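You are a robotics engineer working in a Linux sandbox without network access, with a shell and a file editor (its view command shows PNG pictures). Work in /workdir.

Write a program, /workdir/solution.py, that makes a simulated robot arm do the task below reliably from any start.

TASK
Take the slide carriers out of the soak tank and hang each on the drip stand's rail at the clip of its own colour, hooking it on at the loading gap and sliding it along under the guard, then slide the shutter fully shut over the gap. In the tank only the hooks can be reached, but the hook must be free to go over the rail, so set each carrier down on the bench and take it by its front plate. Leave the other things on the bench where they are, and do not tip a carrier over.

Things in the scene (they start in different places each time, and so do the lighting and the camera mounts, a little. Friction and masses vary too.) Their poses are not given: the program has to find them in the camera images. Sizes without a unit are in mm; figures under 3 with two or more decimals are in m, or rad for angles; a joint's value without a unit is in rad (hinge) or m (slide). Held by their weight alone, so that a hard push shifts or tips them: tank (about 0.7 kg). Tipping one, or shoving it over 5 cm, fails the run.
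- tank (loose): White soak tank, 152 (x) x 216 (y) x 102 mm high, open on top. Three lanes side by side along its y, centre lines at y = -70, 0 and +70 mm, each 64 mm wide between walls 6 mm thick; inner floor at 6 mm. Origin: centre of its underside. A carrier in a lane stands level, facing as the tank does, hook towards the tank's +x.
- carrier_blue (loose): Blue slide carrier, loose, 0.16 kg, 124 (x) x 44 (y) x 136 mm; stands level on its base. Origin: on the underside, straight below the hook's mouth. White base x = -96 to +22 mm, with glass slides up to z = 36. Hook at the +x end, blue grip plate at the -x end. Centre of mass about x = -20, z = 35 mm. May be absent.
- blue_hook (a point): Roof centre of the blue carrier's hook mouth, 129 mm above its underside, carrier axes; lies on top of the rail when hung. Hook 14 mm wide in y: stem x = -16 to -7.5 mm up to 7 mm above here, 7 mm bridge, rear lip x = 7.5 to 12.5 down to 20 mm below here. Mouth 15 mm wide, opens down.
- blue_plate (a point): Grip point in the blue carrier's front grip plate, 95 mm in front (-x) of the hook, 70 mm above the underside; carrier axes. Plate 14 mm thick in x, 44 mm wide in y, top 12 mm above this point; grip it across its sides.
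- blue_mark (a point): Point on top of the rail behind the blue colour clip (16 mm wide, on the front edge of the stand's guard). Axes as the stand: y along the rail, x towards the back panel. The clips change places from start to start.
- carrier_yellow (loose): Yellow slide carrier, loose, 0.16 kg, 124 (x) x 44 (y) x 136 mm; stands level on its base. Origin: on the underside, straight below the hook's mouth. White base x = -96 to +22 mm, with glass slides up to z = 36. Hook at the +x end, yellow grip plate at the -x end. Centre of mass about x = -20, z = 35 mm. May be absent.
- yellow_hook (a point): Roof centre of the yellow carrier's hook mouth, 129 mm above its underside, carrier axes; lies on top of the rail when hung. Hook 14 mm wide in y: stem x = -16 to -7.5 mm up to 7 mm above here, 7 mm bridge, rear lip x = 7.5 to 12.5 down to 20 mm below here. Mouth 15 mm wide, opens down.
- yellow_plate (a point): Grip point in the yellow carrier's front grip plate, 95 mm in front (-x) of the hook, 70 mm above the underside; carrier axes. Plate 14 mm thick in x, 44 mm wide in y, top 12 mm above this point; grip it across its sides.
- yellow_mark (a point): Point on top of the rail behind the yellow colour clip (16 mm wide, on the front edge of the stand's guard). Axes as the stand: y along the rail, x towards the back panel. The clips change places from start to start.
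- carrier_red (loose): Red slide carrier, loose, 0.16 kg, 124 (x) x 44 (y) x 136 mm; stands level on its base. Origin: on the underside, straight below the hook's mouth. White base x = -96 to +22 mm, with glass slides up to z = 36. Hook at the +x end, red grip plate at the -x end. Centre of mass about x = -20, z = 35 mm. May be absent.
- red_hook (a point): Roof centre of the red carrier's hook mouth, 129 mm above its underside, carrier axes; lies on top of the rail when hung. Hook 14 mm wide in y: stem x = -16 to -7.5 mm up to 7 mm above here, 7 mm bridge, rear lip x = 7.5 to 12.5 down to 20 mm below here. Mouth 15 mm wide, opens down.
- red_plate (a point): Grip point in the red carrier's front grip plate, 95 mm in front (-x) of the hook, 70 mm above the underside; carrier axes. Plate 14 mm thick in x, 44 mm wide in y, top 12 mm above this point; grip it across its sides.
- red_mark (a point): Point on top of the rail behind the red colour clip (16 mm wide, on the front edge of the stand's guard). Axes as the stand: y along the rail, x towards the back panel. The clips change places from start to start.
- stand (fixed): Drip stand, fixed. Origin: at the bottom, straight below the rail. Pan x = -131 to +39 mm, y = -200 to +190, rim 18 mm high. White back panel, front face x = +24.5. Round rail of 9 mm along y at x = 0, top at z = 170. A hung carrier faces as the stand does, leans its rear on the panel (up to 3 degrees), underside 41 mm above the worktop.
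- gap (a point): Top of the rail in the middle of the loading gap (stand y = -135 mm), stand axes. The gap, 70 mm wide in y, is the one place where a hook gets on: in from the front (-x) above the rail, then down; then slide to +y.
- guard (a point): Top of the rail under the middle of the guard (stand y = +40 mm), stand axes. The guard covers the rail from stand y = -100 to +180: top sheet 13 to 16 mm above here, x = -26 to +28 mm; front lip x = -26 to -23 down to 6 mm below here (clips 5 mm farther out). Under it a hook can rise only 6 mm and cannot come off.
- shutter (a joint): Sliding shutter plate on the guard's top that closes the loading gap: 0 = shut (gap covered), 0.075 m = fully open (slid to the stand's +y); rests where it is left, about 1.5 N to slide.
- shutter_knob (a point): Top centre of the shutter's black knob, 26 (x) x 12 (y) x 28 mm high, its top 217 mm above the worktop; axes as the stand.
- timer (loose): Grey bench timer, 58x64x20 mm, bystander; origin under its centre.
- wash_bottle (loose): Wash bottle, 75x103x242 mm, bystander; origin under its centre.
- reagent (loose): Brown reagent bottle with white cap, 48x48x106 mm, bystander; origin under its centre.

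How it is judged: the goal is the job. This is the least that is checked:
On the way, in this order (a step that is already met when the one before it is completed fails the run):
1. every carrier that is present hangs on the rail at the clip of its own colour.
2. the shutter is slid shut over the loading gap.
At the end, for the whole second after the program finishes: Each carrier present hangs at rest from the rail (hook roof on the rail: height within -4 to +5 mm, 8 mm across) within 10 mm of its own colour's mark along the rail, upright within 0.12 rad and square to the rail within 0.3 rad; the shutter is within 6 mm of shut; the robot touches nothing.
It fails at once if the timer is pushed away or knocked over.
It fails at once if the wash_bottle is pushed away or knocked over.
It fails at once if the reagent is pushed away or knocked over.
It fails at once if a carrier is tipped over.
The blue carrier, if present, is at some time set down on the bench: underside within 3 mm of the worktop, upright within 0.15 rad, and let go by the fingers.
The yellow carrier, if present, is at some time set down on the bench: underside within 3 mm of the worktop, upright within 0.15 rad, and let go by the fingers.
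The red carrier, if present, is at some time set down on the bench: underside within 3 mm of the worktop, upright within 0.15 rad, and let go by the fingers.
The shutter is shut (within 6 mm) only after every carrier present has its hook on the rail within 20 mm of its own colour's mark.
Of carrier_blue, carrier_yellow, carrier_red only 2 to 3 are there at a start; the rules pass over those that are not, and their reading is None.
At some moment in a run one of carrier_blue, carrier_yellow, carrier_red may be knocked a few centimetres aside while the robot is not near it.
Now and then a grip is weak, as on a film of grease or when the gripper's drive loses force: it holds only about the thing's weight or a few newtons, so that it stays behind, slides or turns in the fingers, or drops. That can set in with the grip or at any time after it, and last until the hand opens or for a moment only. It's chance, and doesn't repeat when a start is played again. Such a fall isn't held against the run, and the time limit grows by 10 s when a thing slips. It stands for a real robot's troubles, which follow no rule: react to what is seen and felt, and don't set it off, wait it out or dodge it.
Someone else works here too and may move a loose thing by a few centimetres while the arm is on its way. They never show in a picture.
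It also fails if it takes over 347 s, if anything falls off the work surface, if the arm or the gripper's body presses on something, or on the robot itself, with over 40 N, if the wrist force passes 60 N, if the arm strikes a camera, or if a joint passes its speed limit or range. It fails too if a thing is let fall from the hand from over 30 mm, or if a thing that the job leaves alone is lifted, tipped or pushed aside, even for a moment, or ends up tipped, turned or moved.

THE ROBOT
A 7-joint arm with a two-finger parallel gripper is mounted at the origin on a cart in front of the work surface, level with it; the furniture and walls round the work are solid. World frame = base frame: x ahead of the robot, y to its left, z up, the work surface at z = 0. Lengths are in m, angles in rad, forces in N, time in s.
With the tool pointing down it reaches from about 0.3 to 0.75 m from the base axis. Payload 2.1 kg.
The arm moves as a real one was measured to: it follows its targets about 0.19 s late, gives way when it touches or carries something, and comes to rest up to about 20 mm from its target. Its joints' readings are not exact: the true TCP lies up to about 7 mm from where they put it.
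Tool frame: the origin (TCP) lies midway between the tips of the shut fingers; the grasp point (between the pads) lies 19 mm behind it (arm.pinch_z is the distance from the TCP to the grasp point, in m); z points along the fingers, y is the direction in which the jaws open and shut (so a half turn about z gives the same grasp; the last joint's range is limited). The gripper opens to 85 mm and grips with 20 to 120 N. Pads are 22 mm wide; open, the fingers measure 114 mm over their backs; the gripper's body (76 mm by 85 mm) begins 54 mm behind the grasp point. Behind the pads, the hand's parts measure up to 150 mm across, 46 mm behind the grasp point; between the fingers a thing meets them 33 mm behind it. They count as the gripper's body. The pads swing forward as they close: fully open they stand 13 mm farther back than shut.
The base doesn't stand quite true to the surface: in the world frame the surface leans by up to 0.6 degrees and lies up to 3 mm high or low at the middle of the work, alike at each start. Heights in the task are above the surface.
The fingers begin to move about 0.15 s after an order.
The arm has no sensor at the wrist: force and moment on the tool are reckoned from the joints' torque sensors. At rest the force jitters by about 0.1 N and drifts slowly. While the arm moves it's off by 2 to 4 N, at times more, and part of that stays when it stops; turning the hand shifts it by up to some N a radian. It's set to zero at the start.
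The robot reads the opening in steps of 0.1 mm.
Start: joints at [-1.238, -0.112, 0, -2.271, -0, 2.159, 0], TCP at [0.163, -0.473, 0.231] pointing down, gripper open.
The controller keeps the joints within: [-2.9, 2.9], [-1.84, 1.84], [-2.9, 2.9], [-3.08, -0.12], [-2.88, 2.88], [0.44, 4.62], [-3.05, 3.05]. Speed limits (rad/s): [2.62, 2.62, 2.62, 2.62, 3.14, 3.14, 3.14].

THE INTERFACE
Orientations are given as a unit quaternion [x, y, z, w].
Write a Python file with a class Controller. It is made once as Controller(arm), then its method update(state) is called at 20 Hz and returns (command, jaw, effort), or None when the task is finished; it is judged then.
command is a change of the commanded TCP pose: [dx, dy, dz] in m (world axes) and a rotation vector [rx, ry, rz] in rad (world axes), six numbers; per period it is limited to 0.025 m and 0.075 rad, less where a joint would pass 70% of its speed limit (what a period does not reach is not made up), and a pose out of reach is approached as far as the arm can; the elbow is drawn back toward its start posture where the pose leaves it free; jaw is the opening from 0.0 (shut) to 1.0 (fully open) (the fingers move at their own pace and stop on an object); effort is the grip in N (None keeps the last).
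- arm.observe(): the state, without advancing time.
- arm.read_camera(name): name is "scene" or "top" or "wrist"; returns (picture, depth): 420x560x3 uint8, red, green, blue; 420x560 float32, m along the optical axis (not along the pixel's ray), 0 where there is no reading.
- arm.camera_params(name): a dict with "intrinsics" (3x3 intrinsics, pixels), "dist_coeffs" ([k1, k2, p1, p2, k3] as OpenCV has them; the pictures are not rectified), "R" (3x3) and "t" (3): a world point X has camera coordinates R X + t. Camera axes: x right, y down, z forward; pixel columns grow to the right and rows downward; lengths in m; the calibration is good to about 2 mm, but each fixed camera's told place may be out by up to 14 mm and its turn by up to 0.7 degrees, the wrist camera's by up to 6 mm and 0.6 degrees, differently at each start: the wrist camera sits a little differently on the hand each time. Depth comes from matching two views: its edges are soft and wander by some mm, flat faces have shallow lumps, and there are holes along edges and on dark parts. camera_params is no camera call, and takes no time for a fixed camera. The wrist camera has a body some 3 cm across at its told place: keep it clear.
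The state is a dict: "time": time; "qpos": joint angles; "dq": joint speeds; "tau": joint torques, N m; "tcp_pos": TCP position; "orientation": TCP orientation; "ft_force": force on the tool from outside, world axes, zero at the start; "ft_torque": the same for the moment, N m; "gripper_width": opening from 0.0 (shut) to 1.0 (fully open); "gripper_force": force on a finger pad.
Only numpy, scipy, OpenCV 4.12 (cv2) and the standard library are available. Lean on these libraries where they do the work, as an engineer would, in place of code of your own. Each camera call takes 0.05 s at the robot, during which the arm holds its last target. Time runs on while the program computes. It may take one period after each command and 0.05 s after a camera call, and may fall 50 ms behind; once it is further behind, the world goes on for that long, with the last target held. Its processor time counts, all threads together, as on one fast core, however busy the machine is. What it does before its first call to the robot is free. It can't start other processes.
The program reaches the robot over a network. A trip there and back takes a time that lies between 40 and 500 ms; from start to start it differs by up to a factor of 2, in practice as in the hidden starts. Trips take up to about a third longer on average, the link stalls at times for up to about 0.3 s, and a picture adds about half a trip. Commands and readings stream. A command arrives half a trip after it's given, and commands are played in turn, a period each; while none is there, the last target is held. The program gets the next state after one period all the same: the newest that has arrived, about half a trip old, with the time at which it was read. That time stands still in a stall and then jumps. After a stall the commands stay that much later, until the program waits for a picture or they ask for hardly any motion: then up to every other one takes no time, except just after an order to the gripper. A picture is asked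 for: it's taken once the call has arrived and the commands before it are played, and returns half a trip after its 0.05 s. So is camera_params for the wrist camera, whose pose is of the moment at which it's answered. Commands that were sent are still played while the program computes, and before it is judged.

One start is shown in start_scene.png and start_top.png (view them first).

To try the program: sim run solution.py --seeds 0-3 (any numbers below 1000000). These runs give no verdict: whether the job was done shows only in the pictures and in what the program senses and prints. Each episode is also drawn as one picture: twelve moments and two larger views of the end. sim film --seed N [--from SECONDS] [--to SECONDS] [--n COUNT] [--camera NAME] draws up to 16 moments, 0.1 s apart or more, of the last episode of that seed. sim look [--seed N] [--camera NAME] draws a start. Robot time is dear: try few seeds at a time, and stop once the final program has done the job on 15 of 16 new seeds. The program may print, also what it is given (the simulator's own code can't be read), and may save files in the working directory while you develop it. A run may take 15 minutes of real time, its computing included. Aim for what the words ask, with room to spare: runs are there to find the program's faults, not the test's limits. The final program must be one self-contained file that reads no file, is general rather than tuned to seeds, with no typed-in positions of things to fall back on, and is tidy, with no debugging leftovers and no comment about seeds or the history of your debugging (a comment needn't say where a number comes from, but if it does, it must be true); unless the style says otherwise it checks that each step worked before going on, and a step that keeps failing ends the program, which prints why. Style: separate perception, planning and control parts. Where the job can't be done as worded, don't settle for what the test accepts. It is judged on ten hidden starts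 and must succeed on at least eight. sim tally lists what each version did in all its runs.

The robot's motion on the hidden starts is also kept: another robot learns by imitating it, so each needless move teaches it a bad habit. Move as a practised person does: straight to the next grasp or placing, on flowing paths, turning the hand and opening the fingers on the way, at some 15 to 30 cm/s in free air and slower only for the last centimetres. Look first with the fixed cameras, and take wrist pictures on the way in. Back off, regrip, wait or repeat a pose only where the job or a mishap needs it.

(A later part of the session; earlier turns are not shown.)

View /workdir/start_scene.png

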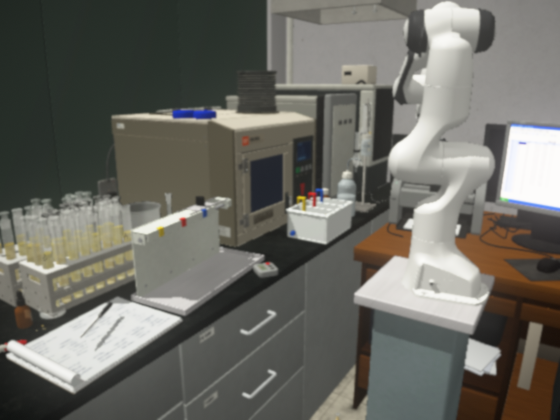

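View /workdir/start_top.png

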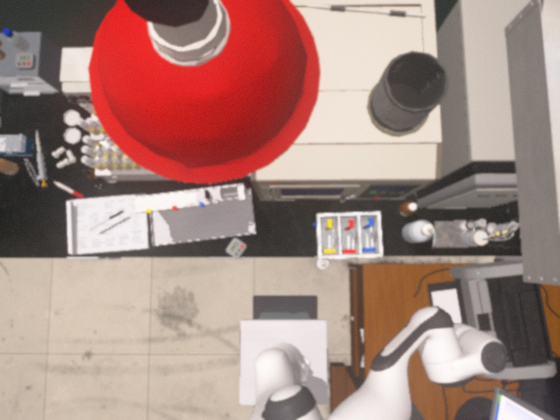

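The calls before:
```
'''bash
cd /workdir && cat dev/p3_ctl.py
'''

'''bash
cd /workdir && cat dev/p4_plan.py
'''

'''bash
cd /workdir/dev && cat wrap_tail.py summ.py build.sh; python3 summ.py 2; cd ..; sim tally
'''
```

```text

# ======================================================================================
# Control
# ======================================================================================

FAST, MEDIUM, SLOW = 0.28, 0.14, 0.06      # m/s
TURN_RADIUS = 0.25      # m of travel that take as long as a radian of turn
EVERY_WAY, NO_WAY = np.eye(3), np.zeros((3, 3))


def step_between(A, B):
    """The shift and the turn, in world axes, from pose A to pose B."""
    return np.r_[B[:3, 3] - A[:3, 3], cv2.Rodrigues(B[:3, :3] @ A[:3, :3].T)[0].ravel()]


def stepped(T, step):
    moved = pose(rotvec=step[3:]) @ T
    moved[:3, 3] = T[:3, 3] + step[:3]
    return moved


def turned(T, turn):
    """T with its axes turned on the spot."""
    return pose(T[:3, 3]) @ turn @ pose(-T[:3, 3]) @ T


class ArmModel:
    """Predicts how far the springy arm stays behind a target for friction, damping and load.

    The springs, dampers and friction torques are estimates checked against logged free motion.
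    """
    LINKS = ((0, 0.333, 0), (0, 0, -1), (0, 0.316, 1), (0.0825, 0, 1),      # a, d, quarter turns
             (-0.0825, 0.384, -1), (0, 0, 1), (0.088, 0, 1))
    FLANGE, TCP = 0.107, 0.2804
    JOINT_SPRING = np.diag([40, 30, 50, 25, 35, 25, 10.0])
    JOINT_DAMPER = np.diag([4.6, 6.7, 5.4, 5.5, 3.6, 2, 1])
    FLANGE_SPRING = np.diag([400] * 3 + [15.0] * 3)
    FLANGE_DAMPER = np.diag([36] * 3 + [2.0] * 3)
    FRICTION = np.array([0.73, 1.03, 0.72, 1.03, 0.67, 0.83, 0.44])
    MASS = 3.0              # kg, as if all at the flange
    STEADY_TORQUE = np.array([0, 0.17, -0.1, 0.63, 0.14, 0.44, -0.1])
    STEADY_LIFT = -2.9      # N
    ELBOW_PULL = 0.035 * np.array([0, 1, 1, 1, 1, 1, 0])    # toward the start posture, per period
    EVEN_LAG = 0.11         # s of the damping's lag that is left in, the same in every direction

    def __init__(self, joints):
        self.home = self.joints = np.array(joints)
        self.last_turn = np.zeros(7)
        self.sliding = np.zeros(7)      # the share of each joint's friction that is in play
        self.links = [pose((a, 0, 0), (twist * np.pi / 2, 0, 0)) @ pose((0, 0, d))
                      for a, d, twist in self.LINKS]

    def _kinematics(self):
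        """The TCP pose and the Jacobians at the TCP and the flange."""
        T, frames = np.eye(4), []
        for link, angle in zip(self.links, self.joints):
            T = T @ link @ pose(rotvec=(0, 0, angle))
            frames.append(T)
        axes, origins = np.array(frames)[:, :3, 2], np.array(frames)[:, :3, 3]
        jacobians = [np.vstack([np.cross(axes, to_world(T, (0, 0, reach)) - origins).T, axes.T])
                     for reach in (self.TCP, self.FLANGE)]
        return T @ pose((0, 0, self.TCP)), *jacobians

    def lead(self, target, load):
        """Advance one period to `target`; returns the step to add to it. `load` is a wrench."""
        tcp, J, flange = self._kinematics()
        pull = self.ELBOW_PULL * (self.home - self.joints)
        turn = pull + np.linalg.lstsq(J, step_between(tcp, target) - J @ pull, rcond=0.01)[0]
        speeding_up = (turn - self.last_turn) / PERIOD ** 2
        self.joints, self.last_turn = self.joints + turn, turn
        self.sliding = np.clip(self.sliding + np.clip(turn / 0.002, -0.8, 0.8), -1, 1)
        spring = self.JOINT_SPRING + flange.T @ self.FLANGE_SPRING @ flange
        damper = self.JOINT_DAMPER + flange.T @ self.FLANGE_DAMPER @ flange
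        torque = (0.9 * self.FRICTION * self.sliding + (damper - self.EVEN_LAG * spring) @ turn / PERIOD
                  + self.MASS * flange[:3].T @ flange[:3] @ speeding_up
                  - self.STEADY_TORQUE - self.STEADY_LIFT * flange[2] - J.T @ load)
        return J @ np.linalg.solve(spring, torque)


@dataclass
class Leg:
    """A straight stretch of a path; the jaws are sent to `opening` (m) as it begins."""
    goal: np.ndarray
    speed: float = FAST
    opening: float | None = None


class Hand:
    """Moves the hand. Its motions are generators that yield one command per period.

    The joint readings put the hand a degree or two askew; `lean` is the correction that
    the cameras last found, and every pose going in or out of this class includes it.
    """
    GAIN = 1.2              # 1/s, of the feedback that works off what the model misses
    MAX_BIAS = np.array([0.015] * 3 + [0.05] * 3)
    SCALE = np.array([1.0] * 3 + [TURN_RADIUS] * 3)

    def __init__(self, state):
        self.lean = np.eye(4)
        self.state, self.speed = state, 0.0
        self._forces = deque([state["ft_force"]] * 3, maxlen=3)
        self.opening, self.effort = JAW_SPAN, 60.0
        self.jaws_at_rest = True
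        self.load = np.zeros(6)     # the wrench that a held thing puts on the hand
        self._model = ArmModel(state["qpos"])
        self._target = self._read(state)
        self._sent = stepped(self._target, self._model.lead(self._target, self.load))
        self._recent = deque([self._target] * 14, maxlen=14)
        self._bias = np.zeros(6)
        self._fresh = False

    @staticmethod
    def _read(state):
        return pose(state["tcp_pos"], Rotation.from_quat(state["orientation"]).as_rotvec())

    def sense(self, state):
        elapsed = state["time"] - self.state["time"]
        self._fresh = elapsed > 0
        if self._fresh:
            self.jaws_at_rest = abs(state["gripper_width"] - self.state["gripper_width"]) < 0.003
            moved = step_between(self._read(self.state), self._read(state)) * self.SCALE
            self.speed, self.state = np.linalg.norm(moved) / elapsed, state
            self._forces.append(state["ft_force"])

    @property
    def pose(self):
        return turned(self._read(self.state), self.lean)

    @property
    def target(self):
        return turned(self._target, self.lean)

    @property
    def width(self):
        return self.state["gripper_width"] * JAW_SPAN

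    @property
    def force(self):
        return np.median(self._forces, axis=0)

    def _off_path(self):
        """From the hand to the nearest pose of its recent path, along which it lags."""
        now = self._read(self.state)
        path = np.array([step_between(now, T) for T in self._recent]) * self.SCALE
        if self.speed < 0.02 and np.abs(path[-1] - path[-6]).max() < 1 * MM:
            return path[-1] / self.SCALE
        start, stretch = path[:-4], np.diff(path[:-3], axis=0)
        share = np.clip(-(start * stretch).sum(1) / ((stretch ** 2).sum(1) + 1e-12), 0, 1)
        nearest = start + share[:, None] * stretch
        return nearest[(nearest ** 2).sum(1).argmin()] / self.SCALE

    def _command(self, target, free=EVERY_WAY):
        """The command for this period; feedback acts only along the `free` directions."""
        self._target = target
        self._recent.append(target)
        if self._fresh:
            error = np.clip(self._off_path(), -self.MAX_BIAS / 4, self.MAX_BIAS / 4)
            error[:3] = free @ error[:3]
            error /= 1 + self.speed / 0.1
            self._bias = np.clip(self._bias + self.GAIN * PERIOD * error, -self.MAX_BIAS, self.MAX_BIAS)
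        aim = stepped(target, self._bias)
        step = step_between(self._sent, stepped(aim, self._model.lead(aim, self.load)))
        step /= max(1.0, np.linalg.norm(step[:3]) / 0.024, np.linalg.norm(step[3:]) / 0.07)
        self._sent = stepped(self._sent, step)
        return step, self.opening / JAW_SPAN, self.effort

    def move(self, *legs, until=None, free=EVERY_WAY, blend=0.45):
        """Follow the legs with rounded corners. Returns False if `until()` cut the move short."""
        origin = self._target
        knots = np.array([np.zeros(6)] + [
            step_between(origin, turned(leg.goal, self.lean.T)) for leg in legs])
        stretches = np.diff(knots, axis=0) * self.SCALE
        lengths = np.linalg.norm(stretches.reshape(-1, 2, 3), axis=2).max(1)
        times = np.r_[0, np.cumsum(lengths / [leg.speed for leg in legs] + 1e-6)]
        kernel = np.hanning(round(blend / PERIOD) + 2)[1:-1]
        clock = np.arange(-len(kernel) + 2, np.ceil(times[-1] / PERIOD) + len(kernel)) * PERIOD
        path = np.array([np.convolve(np.interp(clock, times, column), kernel / kernel.sum(), "valid")
                         for column in knots.T]).T
        for k, step in enumerate(path):
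            for leg, begins in zip(legs, times):
                if leg.opening is not None and (k + 1) * PERIOD >= begins:
                    self.opening = leg.opening
            if until and until():
                return False
            yield self._command(stepped(origin, step), free)
        return True

    def hold(self, seconds):
        for _ in range(round(seconds / PERIOD)):
            yield self._command(self._target, NO_WAY)

    def give_way(self):
        """Stop pushing: bring the target back to where the hand is."""
        yield from self.move(Leg(self.pose, 0.4), free=NO_WAY, blend=0.1)
        yield from self.hold(0.3)

    def settle(self, within=0.012, patience=0.6, free=EVERY_WAY):
        """Hold the target until the hand is at rest, and for a while until it is `within` m."""
        for k in range(40):
            error = np.linalg.norm(free @ (self._target[:3, 3] - self.state["tcp_pos"]))
            if self._fresh and self.speed < 0.025 and (error < within or k * PERIOD > patience):
                return
            yield self._command(self._target, free)

    def take_stock(self):
        """At rest in free air: if commands were cut short on the way, go on from where the hand is."""
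        here = self._read(self.state)
        missed = step_between(self._target, here)
        if np.linalg.norm(missed * self.SCALE) > 0.015:
            self._sent, self._target = stepped(self._sent, missed), here
            self._recent.extend([here] * self._recent.maxlen)
            self._model.joints = np.array(self.state["qpos"])

    def order_jaws(self, opening, effort=None):
        self.opening, self.effort = opening, effort or self.effort
        yield self._command(self._target, NO_WAY)

    def wait_for(self, done):
        """Hold still until `done()`, for two seconds at most; returns whether it came about."""
        for _ in range(40):
            if done():
                return True
            yield self._command(self._target, NO_WAY)
        return False
```

```text

# ======================================================================================
# Planning
# ======================================================================================

def tool_pose(xyz, tilt):
    """The hand pointing down and `tilt` forward, jaws along y, camera behind."""
    return pose(xyz, (0, -tilt, 0)) @ pose(rotvec=(np.pi, 0, 0))


def hand_tilt(T):
    return np.arcsin(T[2, 0])


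def between_jaws(held, point):
    """A carrier's pose in the hand once the jaws have squared it and centred the gripped point."""
    squared = pose(rotvec=np.cross(held[:3, 1], (0, -1, 0))) @ held
    return shifted(squared, to_world(held, point) * (1, 0, 1) - to_world(squared, point))


# Hand poses in a carrier's axes; the tilt keeps the wrist clear of what stands behind.
HOOK_LOOK, HOOK_GRIP = tool_pose((-0.025, 0, 0.18), 0.25), tool_pose((-0.006, 0, 0.112), 0.25)
PLATE_LOOK, PLATE_GRIP = tool_pose((-0.093, 0, 0.104), 0.12), tool_pose((-0.093, 0, 0.05), 0.12)
PLATE_PINCH = tool_pose((-0.094, 0, 0.068), 0.2) @ pose(rotvec=(0, 0, np.pi / 2))
RAIL_LOOK = tool_pose((-0.05, -0.005, 0.265), 0.35)     # in the stand's axes; shows the whole rail
HOOK_OPENING, PLATE_OPENING, PINCH_OPENING = 42 * MM, 72 * MM, 30 * MM
LIGHT_GRIP, FIRM_GRIP = 20.0, 100.0
TRAVEL_HEIGHT = 0.175       # the fingertips clear hooks in the tank and hung carriers' plates
OVER_RAIL = 0.03            # lift at which the hook's lip passes 10 mm above the rail
BEFORE_RAIL = -0.05         # x of the hook at which a carrier is clear of rail and guard
MAX_TRIES = 5


def opening_for(room):
    """The opening round a plate that leaves each finger in the middle of the room beside it."""
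    return np.clip(PLATE_WIDTH + room - FINGER_THICKNESS, PLATE_WIDTH + 9 * MM, PLATE_OPENING)


class Mishap(Exception):
    """A step did not work and the hand is empty. `lost`: the carrier must be looked for."""

    def __init__(self, what, lost=False):
        super().__init__(what)
        self.lost = lost


class Stuck(Exception):
    """The job can't be carried on."""


class World:
    """What is known of where things are, and the pictures that keep it up to date."""

    def __init__(self, arm, hand):
        self.arm, self.hand = arm, hand
        self.top_camera = Camera(arm.camera_params("top"))
        self.wrist_camera = Camera(arm.camera_params("wrist"))
        self.mount = calibrate_mount(self.wrist_camera, inverse(hand.pose) @ self.wrist_camera.pose,
                                     arm.read_camera("wrist")[0])
        self.survey = self._fixed_view("top", self.top_camera)
        self.stand_in_top = find_stand(self.survey)
        if self.stand_in_top is None:
            raise Stuck("the stand isn't in the top picture")
        self.top_shift = np.array([0, 0, -self.survey.bench_z])     # from the top view to the world
        self.stand = shifted(self.stand_in_top, self.top_shift)
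        self.bench_z, self.stand_fits = 0.0, 0
        self.carriers, self.measured = {}, set()
        for colour in COLOURS:
            self.spot(self.survey, colour)
        if not self.carriers:
            raise Stuck("no carrier is in the top picture")
        self.marks = {colour: self._find_mark(colour) for colour in self.carriers}

    def _fixed_view(self, name, camera):
        view = View(camera, *self.arm.read_camera(name), camera.pose, (0.5, 0, 0))
        view.level()
        return view

    def _find_mark(self, colour):
        mark = find_mark(self.survey, self.stand_in_top, colour)
        if mark is None:
            view = self._fixed_view("scene", Camera(self.arm.camera_params("scene")))
            stand = fit_stand(view, self.stand, 0.04, noise=2.5 * MM)
            mark = None if stand is None else find_mark(view, stand, colour)
        if mark is None:
            raise Stuck(f"the {colour} clip can't be seen")
        return mark

    def top_view(self):
        view = View(self.top_camera, *self.arm.read_camera("top"), self.survey.pose, self.survey.pivot)
        view.bench_z, view.bench_grey = self.survey.bench_z, self.survey.bench_grey
        return view

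    def glance(self):
        """A wrist view taken on the move: good only for what the hand holds."""
        picture = self.arm.read_camera("wrist")
        self.hand.sense(self.arm.observe())
        tool = self.hand.pose
        return View(self.wrist_camera, *picture, tool @ self.mount, tool[:3, 3])

    def wrist_view(self):
        """A wrist view taken at rest; it updates the hand's lean, the bench and the stand."""
        view = self.glance()
        view.level()
        if to_local(self.stand, view.pivot)[1] > GAP_Y - 0.2:
            stand = fit_stand(view, self.stand, 0.025 if self.stand_fits < 2 else 0.012)
            if stand is not None:
                # The top camera knows the stand's heading better than the joint readings do.
                self.stand = view.turn((0, 0, yaw_of(self.stand_in_top) - yaw_of(stand))) @ stand
                self.stand_fits += 1
        self.hand.lean = view.lean @ self.hand.lean
        self.bench_z = view.bench_z
        return view

    def spot(self, top, colour):
        """Take a carrier's rough place from a top view; returns whether it was seen."""
        carrier = spot_carrier(top, self.stand_in_top, colour)
        if carrier is not None:
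            self.carriers[colour] = shifted(carrier, self.top_shift + (0, 0, TANK_FLOOR))
        return carrier is not None

    def measure(self, view, colour, radius=0.15):
        """Fix a carrier's pose from a wrist view; returns whether it was seen."""
        guess = self.carriers[colour]
        carrier = fit_carrier(view, colour, self.stand, guess, radius)
        if carrier is None:
            return False
        if not self.measured:       # the first close look shows how far the top camera is out
            error = to_world(carrier, PLATE) - to_world(guess, PLATE)
            error = np.clip(error, -0.02, 0.02) * (1, 1, 0)
            self.top_shift += error
            self.stand = shifted(self.stand, error)
            self.carriers = {other: shifted(T, error) for other, T in self.carriers.items()}
        self.measured.add(colour)
        self.carriers[colour] = carrier
        return True

    def free_place(self, top):
        """A pose for a carrier on the bench, toward the gap, or None."""
        yaw = yaw_of(self.stand) / 2
        place = find_free_place(top, yaw, to_world(self.stand_in_top, (0, GAP_Y, 0)))
        return None if place is None else level_pose((*(place + self.top_shift)[:2], self.bench_z), yaw)

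    def height_to_clear(self, colour, place):
        """The top of the tank, or of any carrier that stands on this one's way to `place`."""
        start, end = sorted((self.carriers[colour][1, 3], place[1, 3]))
        between = [T[2, 3] + CARRIER_HEIGHT for other, T in self.carriers.items()
                   if other != colour and start < T[1, 3] < end]
        return max(self.bench_z + TANK_HEIGHT, self.carriers[colour][2, 3], *between)

    def hung_at(self, y, x=0.0, z=0.0):
        """The pose of a carrier whose hook is at y on the rail, or x and z from there."""
        return self.stand @ pose((x, y, HUNG_Z + z))

    def hook_on_stand(self, colour):
        """Where a carrier's hook is in the stand's axes; y is its stem's, which is seen better."""
        hook, stem = to_local(self.stand, to_world(self.carriers[colour], [HOOK, STEM]))
        return np.array([hook[0], stem[1], hook[2]])

    def on_rail(self, colour):
        x, y, z = self.hook_on_stand(colour)
        return abs(x) < 0.01 and abs(z - RAIL_TOP) < 0.008 and abs(y) < GUARD_END + 0.01

    def off_mark(self, colour):
        return abs(self.hook_on_stand(colour)[1] - self.marks[colour])

    def hangs_right(self, colour):
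        carrier = inverse(self.stand) @ self.carriers[colour]
        return (self.on_rail(colour) and self.off_mark(colour) < 6.5 * MM
                and tilt_of(carrier) < 0.1 and abs(yaw_of(carrier)) < 0.2)

    def room_on_rail(self, colour, y):
        """The gaps, on its -y and +y side, between a carrier at y and the others on the rail."""
        others = np.array([self.hook_on_stand(other)[1] - y for other in self.carriers
                           if other != colour and self.on_rail(other)] + [-1.0, 1.0])
        return np.array([-others[others < 0].max(), others[others >= 0].min()]) - PLATE_WIDTH


class Job:
    """The task, as a generator of commands."""

    def __init__(self, world, hand):
        self.world, self.hand = world, hand
        self.rested = set()         # seen standing on the bench
        self.by_plate = set()       # to be taken by the plate next, not by the hook
        self.hung = set()           # at their clips, as far as is known
        self.held = None            # the held carrier's pose in the hand
        self.taken_from = None      # its pose before it was gripped
        self.grip_width = 0.0
        self.tries = Counter()

    def run(self):
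        lost = None
        while True:
            colour = lost or self.next_carrier()
            try:
                if colour is None:
                    if (yield from self.shut_shutter()):
                        return
                elif lost:
                    yield from self.search(colour)
                    lost = None
                elif self.world.on_rail(colour):
                    yield from self.move_along_rail(colour)
                elif colour in self.by_plate:
                    yield from self.hang(colour)
                else:
                    yield from self.set_on_bench(colour)
            except Mishap as mishap:
                name = colour or "shutter"
                print(f"{self.hand.state['time']:.1f} s, {name}: {mishap}")
                lost = colour if mishap.lost else None
                self.count_try(f"the steps for {name} keep failing")

    def count_try(self, complaint):
        self.tries[complaint] += 1
        if self.tries[complaint] > MAX_TRIES:
            raise Stuck(complaint)

    def next_carrier(self):
        """The carrier that hangs farthest in, unless one astray on the rail must come first."""
        world = self.world
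        left = [colour for colour in world.carriers if colour not in self.hung]
        astray = [colour for colour in left if world.on_rail(colour)]
        waiting = max((c for c in left if c not in astray), key=world.marks.get, default=None)
        if astray and not (waiting in self.by_plate and self.way_is_clear(waiting)):
            return max(astray, key=world.off_mark)
        return waiting

    def way_is_clear(self, colour):
        return self.world.room_on_rail(colour, self.world.marks[colour]).min() > 0.028

    def check_hung(self, top):
        """Put carriers that a top view shows away from their clips back on the list."""
        world = self.world
        for colour in list(self.hung):
            y = spot_hung_plate(top, world.stand_in_top, colour)
            if y is not None and abs(y - world.marks[colour]) > 0.012:
                print(f"{self.hand.state['time']:.1f} s, {colour}: has moved along the rail")
                world.carriers[colour] = world.hung_at(y)
                self.hung.remove(colour)

    def size_up(self, view, colour):
        """Decide from a close look whether a carrier is to be taken by its plate or its hook."""
        world = self.world
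        carrier = world.carriers[colour]
        if world.on_rail(colour):
            return
        if tilt_of(carrier) > 0.9:
            raise Stuck(f"{colour} has fallen over")
        free = plate_is_free(view, carrier)
        if free and abs(to_world(carrier, CARRIER_BASE)[:, 2].mean() - world.bench_z) < 4 * MM:
            self.rested.add(colour)
        if (free and colour in self.rested and tilt_of(carrier) < 0.45
                and abs(yaw_of(carrier) - yaw_of(world.stand)) < 1.0):
            self.by_plate.add(colour)
        else:
            self.by_plate.discard(colour)

    # ---- motions that the steps share -------------------------------------------------

    def go_and_look(self, goal, opening):
        """Take the empty hand to a goal, over whatever stands between; returns a wrist view."""
        here, legs = self.hand.target, []
        height = self.world.bench_z + TRAVEL_HEIGHT
        far = np.linalg.norm(goal[:2, 3] - here[:2, 3]) > 0.03
        along = to_local(here, goal[:3, 3])
        backing_off = abs(along[1]) < 0.02 and -0.11 < along[0] < 0 and goal[2, 3] < here[2, 3]
        if far and not backing_off:
            if here[2, 3] < height - 0.005:
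                legs.append(Leg(shifted(here, (-0.015, 0, height - 0.01 - here[2, 3]))))
            if goal[2, 3] < height - 0.005:
                legs.append(Leg(shifted(goal, (-0.01, 0, height - goal[2, 3])), opening=opening))
        blocked = self.pushed(13)
        arrived = yield from self.hand.move(*legs, Leg(goal, opening=opening), until=blocked)
        if arrived:
            yield from self.hand.settle()
        if not arrived or blocked():
            yield from self.hand.move(Leg(shifted(self.hand.pose, (-0.01, 0, 0.04))), blend=0.15)
            yield from self.hand.settle()
            raise Mishap("the hand ran into something", lost=True)
        self.hand.take_stock()
        return self.world.wrist_view()

    def approach(self, colour, look, opening):
        """Go to a look pose over a carrier and find the carrier exactly; returns the view."""
        carrier = self.world.carriers[colour]
        goal = carrier @ look
        if tilt_of(carrier) > 0.05:
            goal = level_pose(goal[:3, 3], yaw_of(carrier)) @ pose(-look[:3, 3]) @ look
        view = yield from self.go_and_look(goal, opening)
        if not self.world.measure(view, colour):
            raise Mishap("isn't where it was", lost=True)
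        self.size_up(view, colour)
        return view

    def pushed(self, limit):
        """A test for the force on the hand having changed by `limit` N from now."""
        before = self.hand.force
        return lambda: np.linalg.norm(self.hand.force - before) > limit

    def reach_and_close(self, grip, opening=None):
        """Go down to a grip pose from straight above it, and order the jaws shut."""
        hand = self.hand
        start = hand.target
        above = np.clip(start[2, 3] - grip[2, 3] - 0.012, 0.012, 0.04)
        arrived = yield from hand.move(
            Leg(shifted(grip, (0, 0, above)), 0.18, opening), Leg(shifted(grip, (0, 0, 0.012)), MEDIUM),
            Leg(grip, SLOW), until=self.pushed(11), blend=0.35)
        if not arrived:
            yield from hand.move(Leg(shifted(hand.pose, (0, 0, 0.04))))
            raise Mishap("the fingers ran into something")
        yield from hand.order_jaws(0.0, LIGHT_GRIP)     # lightly, as the pads swing down in closing

    def confirm_grip(self, colour, point, width):
        """Wait for the jaws to meet the carrier at `point`, then grip firmly."""
< truncated lines 317-377 >
...arriers[colour], HEEL)[2] > self.world.bench_z + 7 * MM)

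    # ---- the steps --------------------------------------------------------------------

    def set_on_bench(self, colour):
        """Lift a carrier by its hook and set it down on a free part of the bench."""
        world = self.world
        yield from self.approach(colour, HOOK_LOOK, HOOK_OPENING)
        carrier = world.carriers[colour]
        if colour in self.by_plate or world.on_rail(colour):
            return
        yield from self.reach_and_close(carrier @ HOOK_GRIP)
        top = world.top_view()      # while the jaws close
        self.check_hung(top)
        place = world.free_place(top)
        if place is None:
            place = world.free_place(world.survey)
        if place is None:
            raise Stuck("there is no free place on the bench")
        yield from self.confirm_grip(colour, HOOK, HOOK_WIDTH)

        clear = world.height_to_clear(colour, place) + 0.025
        over_place = shifted(place, (0, 0, clear - place[2, 3]))
        back = (carrier - place)[:3, 3] * (1, 1, 0)
        lowering = [Leg(shifted(place, (0, 0, 0.07))), Leg(shifted(place, (0, 0, 0.022)), 0.18),
                    Leg(shifted(place, (0, 0, -2 * MM)), SLOW)]
        arrived = yield from self.carry(
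            colour, Leg(shifted(carrier, (0, 0, 0.015)), MEDIUM),
            Leg(shifted(carrier, (0, 0, clear - carrier[2, 3])), 0.24),
            Leg(shifted(over_place, 0.18 * back)), *lowering, within=3.5 * MM)
        now = world.carriers[colour]
        if not arrived and np.linalg.norm((now - carrier)[:2, 3]) < 0.012:
            yield from self.carry(colour, Leg(carrier, MEDIUM), within=4 * MM)
            yield from self.let_go(HOOK_OPENING)
            raise Mishap("caught on something as it was lifted")
        if not arrived and now[2, 3] > world.bench_z + 0.03:
            yield from self.carry(colour, Leg(shifted(now, (0, 0, 0.035)), MEDIUM),
                                  Leg(shifted(over_place, (0, 0, 0.03))), *lowering, within=3.5 * MM)
        if world.carriers[colour][2, 3] > world.bench_z + 0.03:
            raise Stuck(f"the way down to the bench is blocked for {colour}")
        yield from self.let_go(PLATE_OPENING)
        world.carriers[colour] = place
        self.by_plate.add(colour)       # the look before the next grip checks this

    def hang(self, colour):
        """Take a carrier by its plate, hook it on at the gap and slide it to its clip."""
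        world = self.world
        yield from self.approach(colour, PLATE_LOOK, PLATE_OPENING)
        carrier = world.carriers[colour]
        if world.on_rail(colour):
            return
        if colour not in self.by_plate:
            raise Mishap("doesn't stand free on the bench")
        yield from self.reach_and_close(carrier @ PLATE_GRIP)
        top = world.top_view()      # while the jaws close
        self.check_hung(top)
        if not self.way_is_clear(colour):
            yield from self.let_go(PLATE_OPENING)
            raise Mishap("another carrier is in its way on the rail")
        yield from self.confirm_grip(colour, PLATE, PLATE_WIDTH)

        x, y, _ = world.hook_on_stand(colour)
        under_rail = x > BEFORE_RAIL and y > GAP_Y - 0.09
        lift = [Leg(shifted(carrier, (0, 0, 0.035)), MEDIUM)]
        if under_rail:
            lift = [Leg(world.stand @ pose((min(x, -0.015), y, 0.021)), SLOW),
                    Leg(world.stand @ pose((BEFORE_RAIL, y, 0.024)), MEDIUM),
                    Leg(world.stand @ pose((BEFORE_RAIL, y, 0.04)), MEDIUM)]
        going = ((yield from self.carry(colour, *lift, blend=0.25))
                 and self.check_hold(colour, world.glance())
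                 and (yield from self.carry(colour, Leg(world.hung_at(GAP_Y, BEFORE_RAIL, OVER_RAIL), 0.22),
                                            within=0.012))
                 and self.check_hold(colour, world.wrist_view())
                 and (yield from self.hook_on(colour))
                 and (yield from self.slide_to_mark(colour, Leg(world.hung_at(GUARD_START, 0, -2 * MM), 0.09))))
        if not going:
            yield from self.put_back(colour)

    def hook_on(self, colour):
        """In above the rail until the base meets the panel, then down; returns whether it's on."""
        world = self.world
        for reach in (2 * MM, 6 * MM):
            yield from self.carry(
                colour, Leg(world.hung_at(GAP_Y, BEFORE_RAIL + 0.005, OVER_RAIL), MEDIUM),
                Leg(world.hung_at(GAP_Y, -0.012, OVER_RAIL), MEDIUM),
                Leg(world.hung_at(GAP_Y, reach, OVER_RAIL - 2 * MM), SLOW),
                Leg(world.hung_at(GAP_Y, reach - 1 * MM, -2 * MM), SLOW),
                limit=9, within=3.5 * MM, blend=0.3)
            x, _, z = world.hook_on_stand(colour)
            if abs(x) < 6 * MM and z < RAIL_TOP + 4 * MM:
                return True
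            if not self.check_hold(colour, world.glance()):
                break
            x, _, z = world.hook_on_stand(colour)
            if abs(x) < 0.015 and z > RAIL_TOP - 0.008:     # on or over the rail: lift it off first
                yield from self.carry(colour, Leg(world.hung_at(GAP_Y, x, OVER_RAIL), SLOW), blend=0.3)
            else:
                yield from self.carry(colour, Leg(shifted(world.carriers[colour],
                                                          world.stand[:3, 0] * (BEFORE_RAIL - x)), MEDIUM))
        return False

    def slide_to_mark(self, colour, *lead_in):
        """Slide the held carrier to its clip and, once it's seen to hang there, let go."""
        world, hand = self.world, self.hand
        along = np.outer(world.stand[:3, 1], world.stand[:3, 1])
        for _ in range(3):
            yield from self.carry(colour, *lead_in, Leg(world.hung_at(world.marks[colour], 0, -2 * MM), 0.16),
                                  within=2 * MM, free=along)
            self.check_hold(colour, world.wrist_view())
            if not world.on_rail(colour):
                return False
            if world.off_mark(colour) < 4 * MM:
                break
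            lead_in = ()
        room = world.room_on_rail(colour, world.hook_on_stand(colour)[1]).min()
        yield from self.let_go(opening_for(room))
        waiting = [other for other in world.carriers if other not in world.measured]
        if waiting:
            top = world.top_view()      # while the jaws open
            for other in waiting:
                world.spot(top, other)
        if world.off_mark(colour) >= 4 * MM:
            raise Mishap("won't slide to its clip")
        self.hung.add(colour)
        return True

    def move_along_rail(self, colour):
        """Bring a carrier that hangs in the wrong place back to its clip."""
        world = self.world
        view = yield from self.approach(colour, PLATE_LOOK, PLATE_OPENING)
        if not world.on_rail(colour):
            return
        if world.hangs_right(colour):
            self.hung.add(colour)
            return
        self.count_try(f"{colour} won't stay at its clip")
        for other in list(self.hung):       # it may have shoved a neighbour along
            if world.room_on_rail(other, world.hook_on_stand(other)[1]).min() < 0.03:
                if world.measure(view, other) and not world.hangs_right(other):
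                    self.hung.remove(other)
        room = world.room_on_rail(colour, world.hook_on_stand(colour)[1]).min()
        if room < FINGER_THICKNESS + 0.009:
            yield from self.pull_from_neighbour(colour)
            return
        yield from self.reach_and_close(world.carriers[colour] @ PLATE_GRIP, opening_for(room))
        yield from self.confirm_grip(colour, PLATE, PLATE_WIDTH)
        if not (yield from self.slide_to_mark(colour)):
            yield from self.let_go(opening_for(room))
            raise Mishap("isn't hanging on the rail", lost=True)

    def pull_from_neighbour(self, colour):
        """Slide a carrier with no room for a finger beside it, gripping its plate front and back."""
        world, hand = self.world, self.hand
        grip = world.carriers[colour] @ PLATE_PINCH
        yield from hand.move(Leg(shifted(grip, (-0.008, 0, 0.06)), opening=PINCH_OPENING))
        yield from self.reach_and_close(grip)
        yield from hand.wait_for(lambda: hand.width < PINCH_OPENING - 8 * MM and hand.jaws_at_rest)
        way = world.stand[:3, 1] * (world.marks[colour] - world.hook_on_stand(colour)[1])
        if not (yield from hand.move(Leg(shifted(grip, way), SLOW), until=self.pushed(10), free=NO_WAY)):
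            yield from hand.give_way()
        yield from hand.settle(free=NO_WAY)
        yield from self.let_go(PINCH_OPENING)
        world.carriers[colour] = shifted(world.carriers[colour], (hand.pose - grip)[:3, 3])
        yield from hand.move(Leg(shifted(hand.target, (0, 0, 0.02)), MEDIUM),
                             Leg(shifted(hand.target, (-0.008, 0, 0.06))),
                             Leg(shifted(world.carriers[colour] @ PLATE_LOOK, (0, 0, 0.015))))

    def put_back(self, colour):
        """Set a carrier that has swung in the fingers, or won't go on the rail, back on the bench."""
        world, hand = self.world, self.hand
        carrier, place = world.carriers[colour], self.taken_from
        if tilt_of(place) > 0.05 or to_local(world.stand, place[:3, 3])[1] > GAP_Y - 0.09:
            place = world.free_place(world.survey)

        def heel_down(pitch, setback):
            return pitched(place @ pose((-setback, 0, 0)), HEEL, pitch)

        def setback_for(pitch):
            """How far forward the heel must stand for the hook to clear what is behind the bench."""
            return max(0.0, CARRIER_HEIGHT * np.sin(pitch) - 0.04)

        pitch = max(pitch_of(carrier), 0.0)
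        if np.linalg.norm(to_world(carrier, PLATE)[:2] - to_world(place, PLATE)[:2]) > 0.04:
            x, _, z = world.hook_on_stand(colour)
            rise = max(0.0, world.bench_z + 0.035 - to_world(carrier, HEEL)[2])
            away = world.stand[:3, 0] * min(0.0, BEFORE_RAIL - x)
            if abs(x) < 0.015 and z > RAIL_TOP - 0.008:
                rise = max(rise, RAIL_TOP + OVER_RAIL - z)
                first = Leg(shifted(carrier, (0, 0, rise)), SLOW)
            else:
                first = Leg(shifted(carrier, away + (0, 0, rise / 2)), MEDIUM)
            over = to_world(heel_down(pitch, setback_for(pitch)), PLATE) + (0, 0, 0.035)
            # Tilting the hand rights it, if the grip holds again, as far as the elbow can fold.
            spare_tilt = (np.hypot(*to_world(place, PLATE)[:2]) - 0.335) / 0.25 - hand_tilt(hand.pose)
            righted = pitched(heel_down(pitch, 0), PLATE, -np.clip(spare_tilt, -0.3, pitch if pitch < 0.9 else 0))
            yield from self.carry(colour, first, Leg(shifted(carrier, away + (0, 0, rise)), MEDIUM),
                                  Leg(shifted(righted, over - to_world(righted, PLATE)), MEDIUM), within=0.01)
            self.check_hold(colour, world.glance())
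            pitch = max(pitch_of(world.carriers[colour]), 0.0)

        # Heel first, then back and down round it until the carrier can rock onto its base.
        setback = setback_for(pitch)
        start, pivot = hand.pose, to_world(world.carriers[colour], PLATE)
        arc = [heel_down(angle, setback * min(1.0, angle / 0.15)) for angle in np.linspace(pitch, 0, 8)]
        hand.load = np.zeros(6)
        yield from hand.move(*[Leg(shifted(start, to_world(T, PLATE) - pivot - (0, 0, 3 * MM)), 0.08)
                               for T in arc], until=self.pushed(7), free=NO_WAY, blend=0.3)
        yield from hand.settle(free=NO_WAY)
        self.check_still_held(colour)
        yield from hand.give_way()
        yield from self.let_go(PLATE_OPENING)
        world.carriers[colour] = place
        raise Mishap("swung in the fingers or didn't go on the rail, and was put back")

    def search(self, colour):
        """Look for a dropped carrier from higher up, and failing that with the top camera."""
        world = self.world
        self.by_plate.discard(colour)
        for _ in range(2):
            x, y, _ = to_world(world.carriers[colour], CARRIER_MIDDLE)
            look = level_pose((min(x - 0.04, 0.45), y, 0.27), yaw_of(world.stand) / 2) @ tool_pose((0, 0, 0), 0.25)
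            world.carriers[colour] = shifted(world.carriers[colour], (0, 0, -world.carriers[colour][2, 3] / 2))
            view = yield from self.go_and_look(look, PLATE_OPENING)
            if world.measure(view, colour, radius=0.22):
                self.size_up(view, colour)
                return
            yield from self.hand.move(Leg(tool_pose((0.32, y / 2, 0.32), 0.0)))
            yield from self.hand.settle()
            if not world.spot(world.top_view(), colour):
                break
        raise Mishap("can't be found", lost=True)

    def shut_shutter(self):
        """Check the rail and push the shutter shut; returns True once both are seen to be right."""
        world, hand = self.world, self.hand
        view = yield from self.go_and_look(world.stand @ RAIL_LOOK, PLATE_OPENING)
        for colour in world.carriers:
            mark = find_mark(view, world.stand, colour)
            if mark is not None:
                world.marks[colour] = mark
            if not (world.measure(view, colour) and world.hangs_right(colour)):
                print(f"{hand.state['time']:.1f} s, {colour}: isn't at its clip")
                self.hung.remove(colour)
        if len(self.hung) < len(world.carriers):
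            self.count_try("the carriers aren't seen at their clips")
            return False
        knob = find_knob(view, world.stand)
        if knob is not None and knob < GAP_Y + 3.5 * MM:
            return True
        self.count_try("the shutter isn't seen to shut")

        def finger_at(y, z):
            """The hand with the back of a finger against a knob at y."""
            return world.stand @ tool_pose((0, y + KNOB_WIDTH / 2 + FINGER_THICKNESS + PLATE_OPENING / 2, z), 0.35)

        start = (GAP_Y + SHUTTER_TRAVEL if knob is None else knob) + 0.01
        low, end = KNOB_TOP - 0.02, GAP_Y - 0.009
        if not (yield from hand.move(Leg(finger_at(start + 0.004, KNOB_TOP + 0.008)), Leg(finger_at(start, low), MEDIUM),
                                     Leg(finger_at(end, low), 0.1), until=self.pushed(12), blend=0.35)):
            yield from hand.give_way()
        yield from hand.settle()
        return False


class Controller:
    def __init__(self, arm):
        self.arm = arm
        self.hand = None
        self.commands = self._commands()

    def _commands(self):
        try:
            yield from Job(World(self.arm, self.hand), self.hand).run()
        except Stuck as reason:
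            print(f"Stopped: {reason}")

    def update(self, state):
        if self.hand is None:
            self.hand = Hand(state)
        self.hand.sense(state)
        return next(self.commands, None)
```

```text

import pickle as _pk, os as _os, time as _tm, traceback as _tb
_Inner=Controller
_FN='/workdir/data/r_%s_%d.pkl'%(_tm.strftime('%H%M%S'),_os.getpid());_F=open(_FN,'wb');print('log',_FN)
class _L(list):
    def __init__(s,k): s.k=k
    def append(s,x): list.append(s,x);_pk.dump((s.k,x),_F);_F.flush()
_LOG={k:_L(k) for k in('states','pics','fits','cams')}
def _sh(T): return None if T is None else '%s %s'%((T[:3,3]*1e3).round(1),(Rotation.from_matrix(T[:3,:3]).as_rotvec()*1e3).round())
class _Arm:
    def __init__(s,a): s.a=a; s.pinch_z=a.pinch_z
    def observe(s): return s.a.observe()
    def camera_params(s,n):
        p=s.a.camera_params(n);_LOG['cams'].append((n,p));return p
    def read_camera(s,n):
        r=s.a.read_camera(n);_LOG['pics'].append((n,r[0],r[1],s.a.observe()));return r
def _spy(name):
    f=globals()[name]
    def g(view,*a,**k):
        before=view.pose.copy();t=_tm.process_time();r=f(view,*a,**k)
        _LOG['fits'].append(dict(name=name,pic=[i for i,p in enumerate(_LOG['pics']) if p[1] is view.rgb][0],before=before,pose=view.pose.copy(),args=a,kw=k,r=r,dt=_tm.process_time()-t,bz=view.bench_z,bg=view.bench_grey))
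        return r
    globals()[name]=g
for _n in ('fit_stand','fit_carrier','fit_held_carrier','find_mark','spot_hung_plate','find_free_place','find_knob','plate_is_free'): _spy(_n)
class Controller:
    def __init__(s,arm): s.c=_Inner(_Arm(arm))
    def update(s,st):
        try: r=s.c.update(st)
        except Exception: print(_tb.format_exc());r=None
        h=s.c.hand;g=s.c.commands;names=[]
        while g is not None and g.gi_frame is not None: names.append(g.gi_code.co_name);g=g.gi_yieldfrom
        _LOG['states'].append((st,h._target.copy(),h._sent.copy(),h._bias.copy(),h.lean.copy(),h.opening,'/'.join(names[2:])))
        s.n=getattr(s,'n',0)+1
        return r
from an import *
ims=[]
for fn in sorted(glob.glob('../data/r_*'))[-int(sys.argv[1]):]:
    L=rd(fn);F=L['fits'];last=F[-1]['pic']
    top={f['args'][1]:f['r'] for f in F if f['name']=='find_mark' and L['pics'][f['pic']][0]!='wrist'}
    o=fn[-11:-4]+' ';E=[f for f in F if f['pic']==last];m={}
    for f in E:
        if f['name']=='find_mark': m[f['args'][1]]=f['r']
        if f['name']=='fit_carrier' and f['r'] is not None:
            c=f['args'][0];C=inverse(f['args'][1])@f['r'];h=to_world(C,HOOK)*1e3;h[1]=to_world(C,STEM)[1]*1e3;k=(m.get(c) or np.nan)*1e3
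            o+='| %s mark %.0f(top%+.1f) dy%+.1f x%+.1f z%.0f t%.2f yaw%+.2f '%(c[0],k,top[c]*1e3-k,h[1]-k,h[0],h[2],tilt_of(C),yaw_of(C))
        if f['name']=='find_knob': o+='| knob %s'%(f['r'] and round(f['r']*1e3,1))
    S=L['states'];t=np.array([s[0]['time'] for s in S]);g=np.array([s[0]['gripper_force'] for s in S]);w=np.array([s[0]['gripper_width'] for s in S])*85
    held=[(round(L['pics'][f['pic']][3]['time']),f['r'] is not None and round(pitch_of(inverse(f['args'][2])@f['r']),2)) for f in F if f['name']=='fit_held_carrier']
    print(o,'turns',[(a,float(b)) for a,b in held if b is False or abs(b)>.025],'nostand',sum(f['name']=='fit_stand' and f['r'] is None for f in F))
    I=L['pics'][last][1][:330,:,::-1].copy();cv2.putText(I,fn[-8:-4],(5,20),0,.6,(255,0,255),2);ims.append(I)
ims+=[ims[0]*0]*(-len(ims)%4);cv2.imwrite('../pics/b.png',np.vstack([np.hstack(ims[i:i+4]) for i in range(0,len(ims),4)]))
cd /workdir/dev; cat p1_head.py p2_perc.py p3_ctl.py p4_plan.py > ../solution.py; cat ../solution.py wrap_tail.py > logged.py
00_2280 | b mark 46(top+1.2) dy+1.2 x-1.9 z171 t0.06 yaw+0.01 | y mark -53(top+0.1) dy+1.9 x-1.4 z170 t0.05 yaw-0.01 | r mark 141(top+3.2) dy+0.3 x-3.0 z171 t0.05 yaw-0.03 | knob -134.7 turns [] nostand 0
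00_2282 | b mark -49(top-0.8) dy-1.0 x-4.3 z169 t0.06 yaw+0.01 | y mark 139(top+1.1) dy-1.0 x-2.4 z171 t0.04 yaw-0.02 | knob -134.7 turns [(11, 0.06)] nostand 0
version 1, dev/grab.py: 8 runs, on seeds 0-7; peak wrist force 0 N, highest fall 0 mm, largest shift of a thing to be left alone 0 mm
version 2, dev/ex1.py: 1 runs, on seeds 1; peak wrist force 1 N, highest fall 0 mm, largest shift of a thing to be left alone 0 mm
version 3, dev/ex2.py: 1 runs, on seeds 0; peak wrist force 1 N, highest fall 0 mm, largest shift of a thing to be left alone 0 mm
version 4, dev/logged.py: 1 runs, on seeds 1; peak wrist force 12 N, highest fall 0 mm, largest shift of a thing to be left alone 0 mm
version 5, dev/logged.py: 1 runs, on seeds 1; peak wrist force 5 N, highest fall 0 mm, largest shift of a thing to be left alone 0 mm
version 6, dev/logged.py: 4 runs, on seeds 2-5; peak wrist force 49 N, highest fall 34 mm, largest shift of a thing to be left alone 244 mm
version 7, dev/logged.py: 2 runs, on seeds 3-4; peak wrist force 27 N, highest fall 0 mm, largest shift of a thing to be left alone 4 mm
version 8, dev/logged.py: 4 runs, on seeds 2-5; peak wrist force 12 N, highest fall 0 mm, largest shift of a thing to be left alone 5 mm
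version 9, dev/logged.py: 4 runs, on seeds 6-9; peak wrist force 34 N, highest fall 0 mm, largest shift of a thing to be left alone 4 mm
version 10, dev/logged.py: 2 runs, on seeds 6-7; peak wrist force 11 N, highest fall 0 mm, largest shift of a thing to be left alone 5 mm
The program as it stands hasn't run.
```

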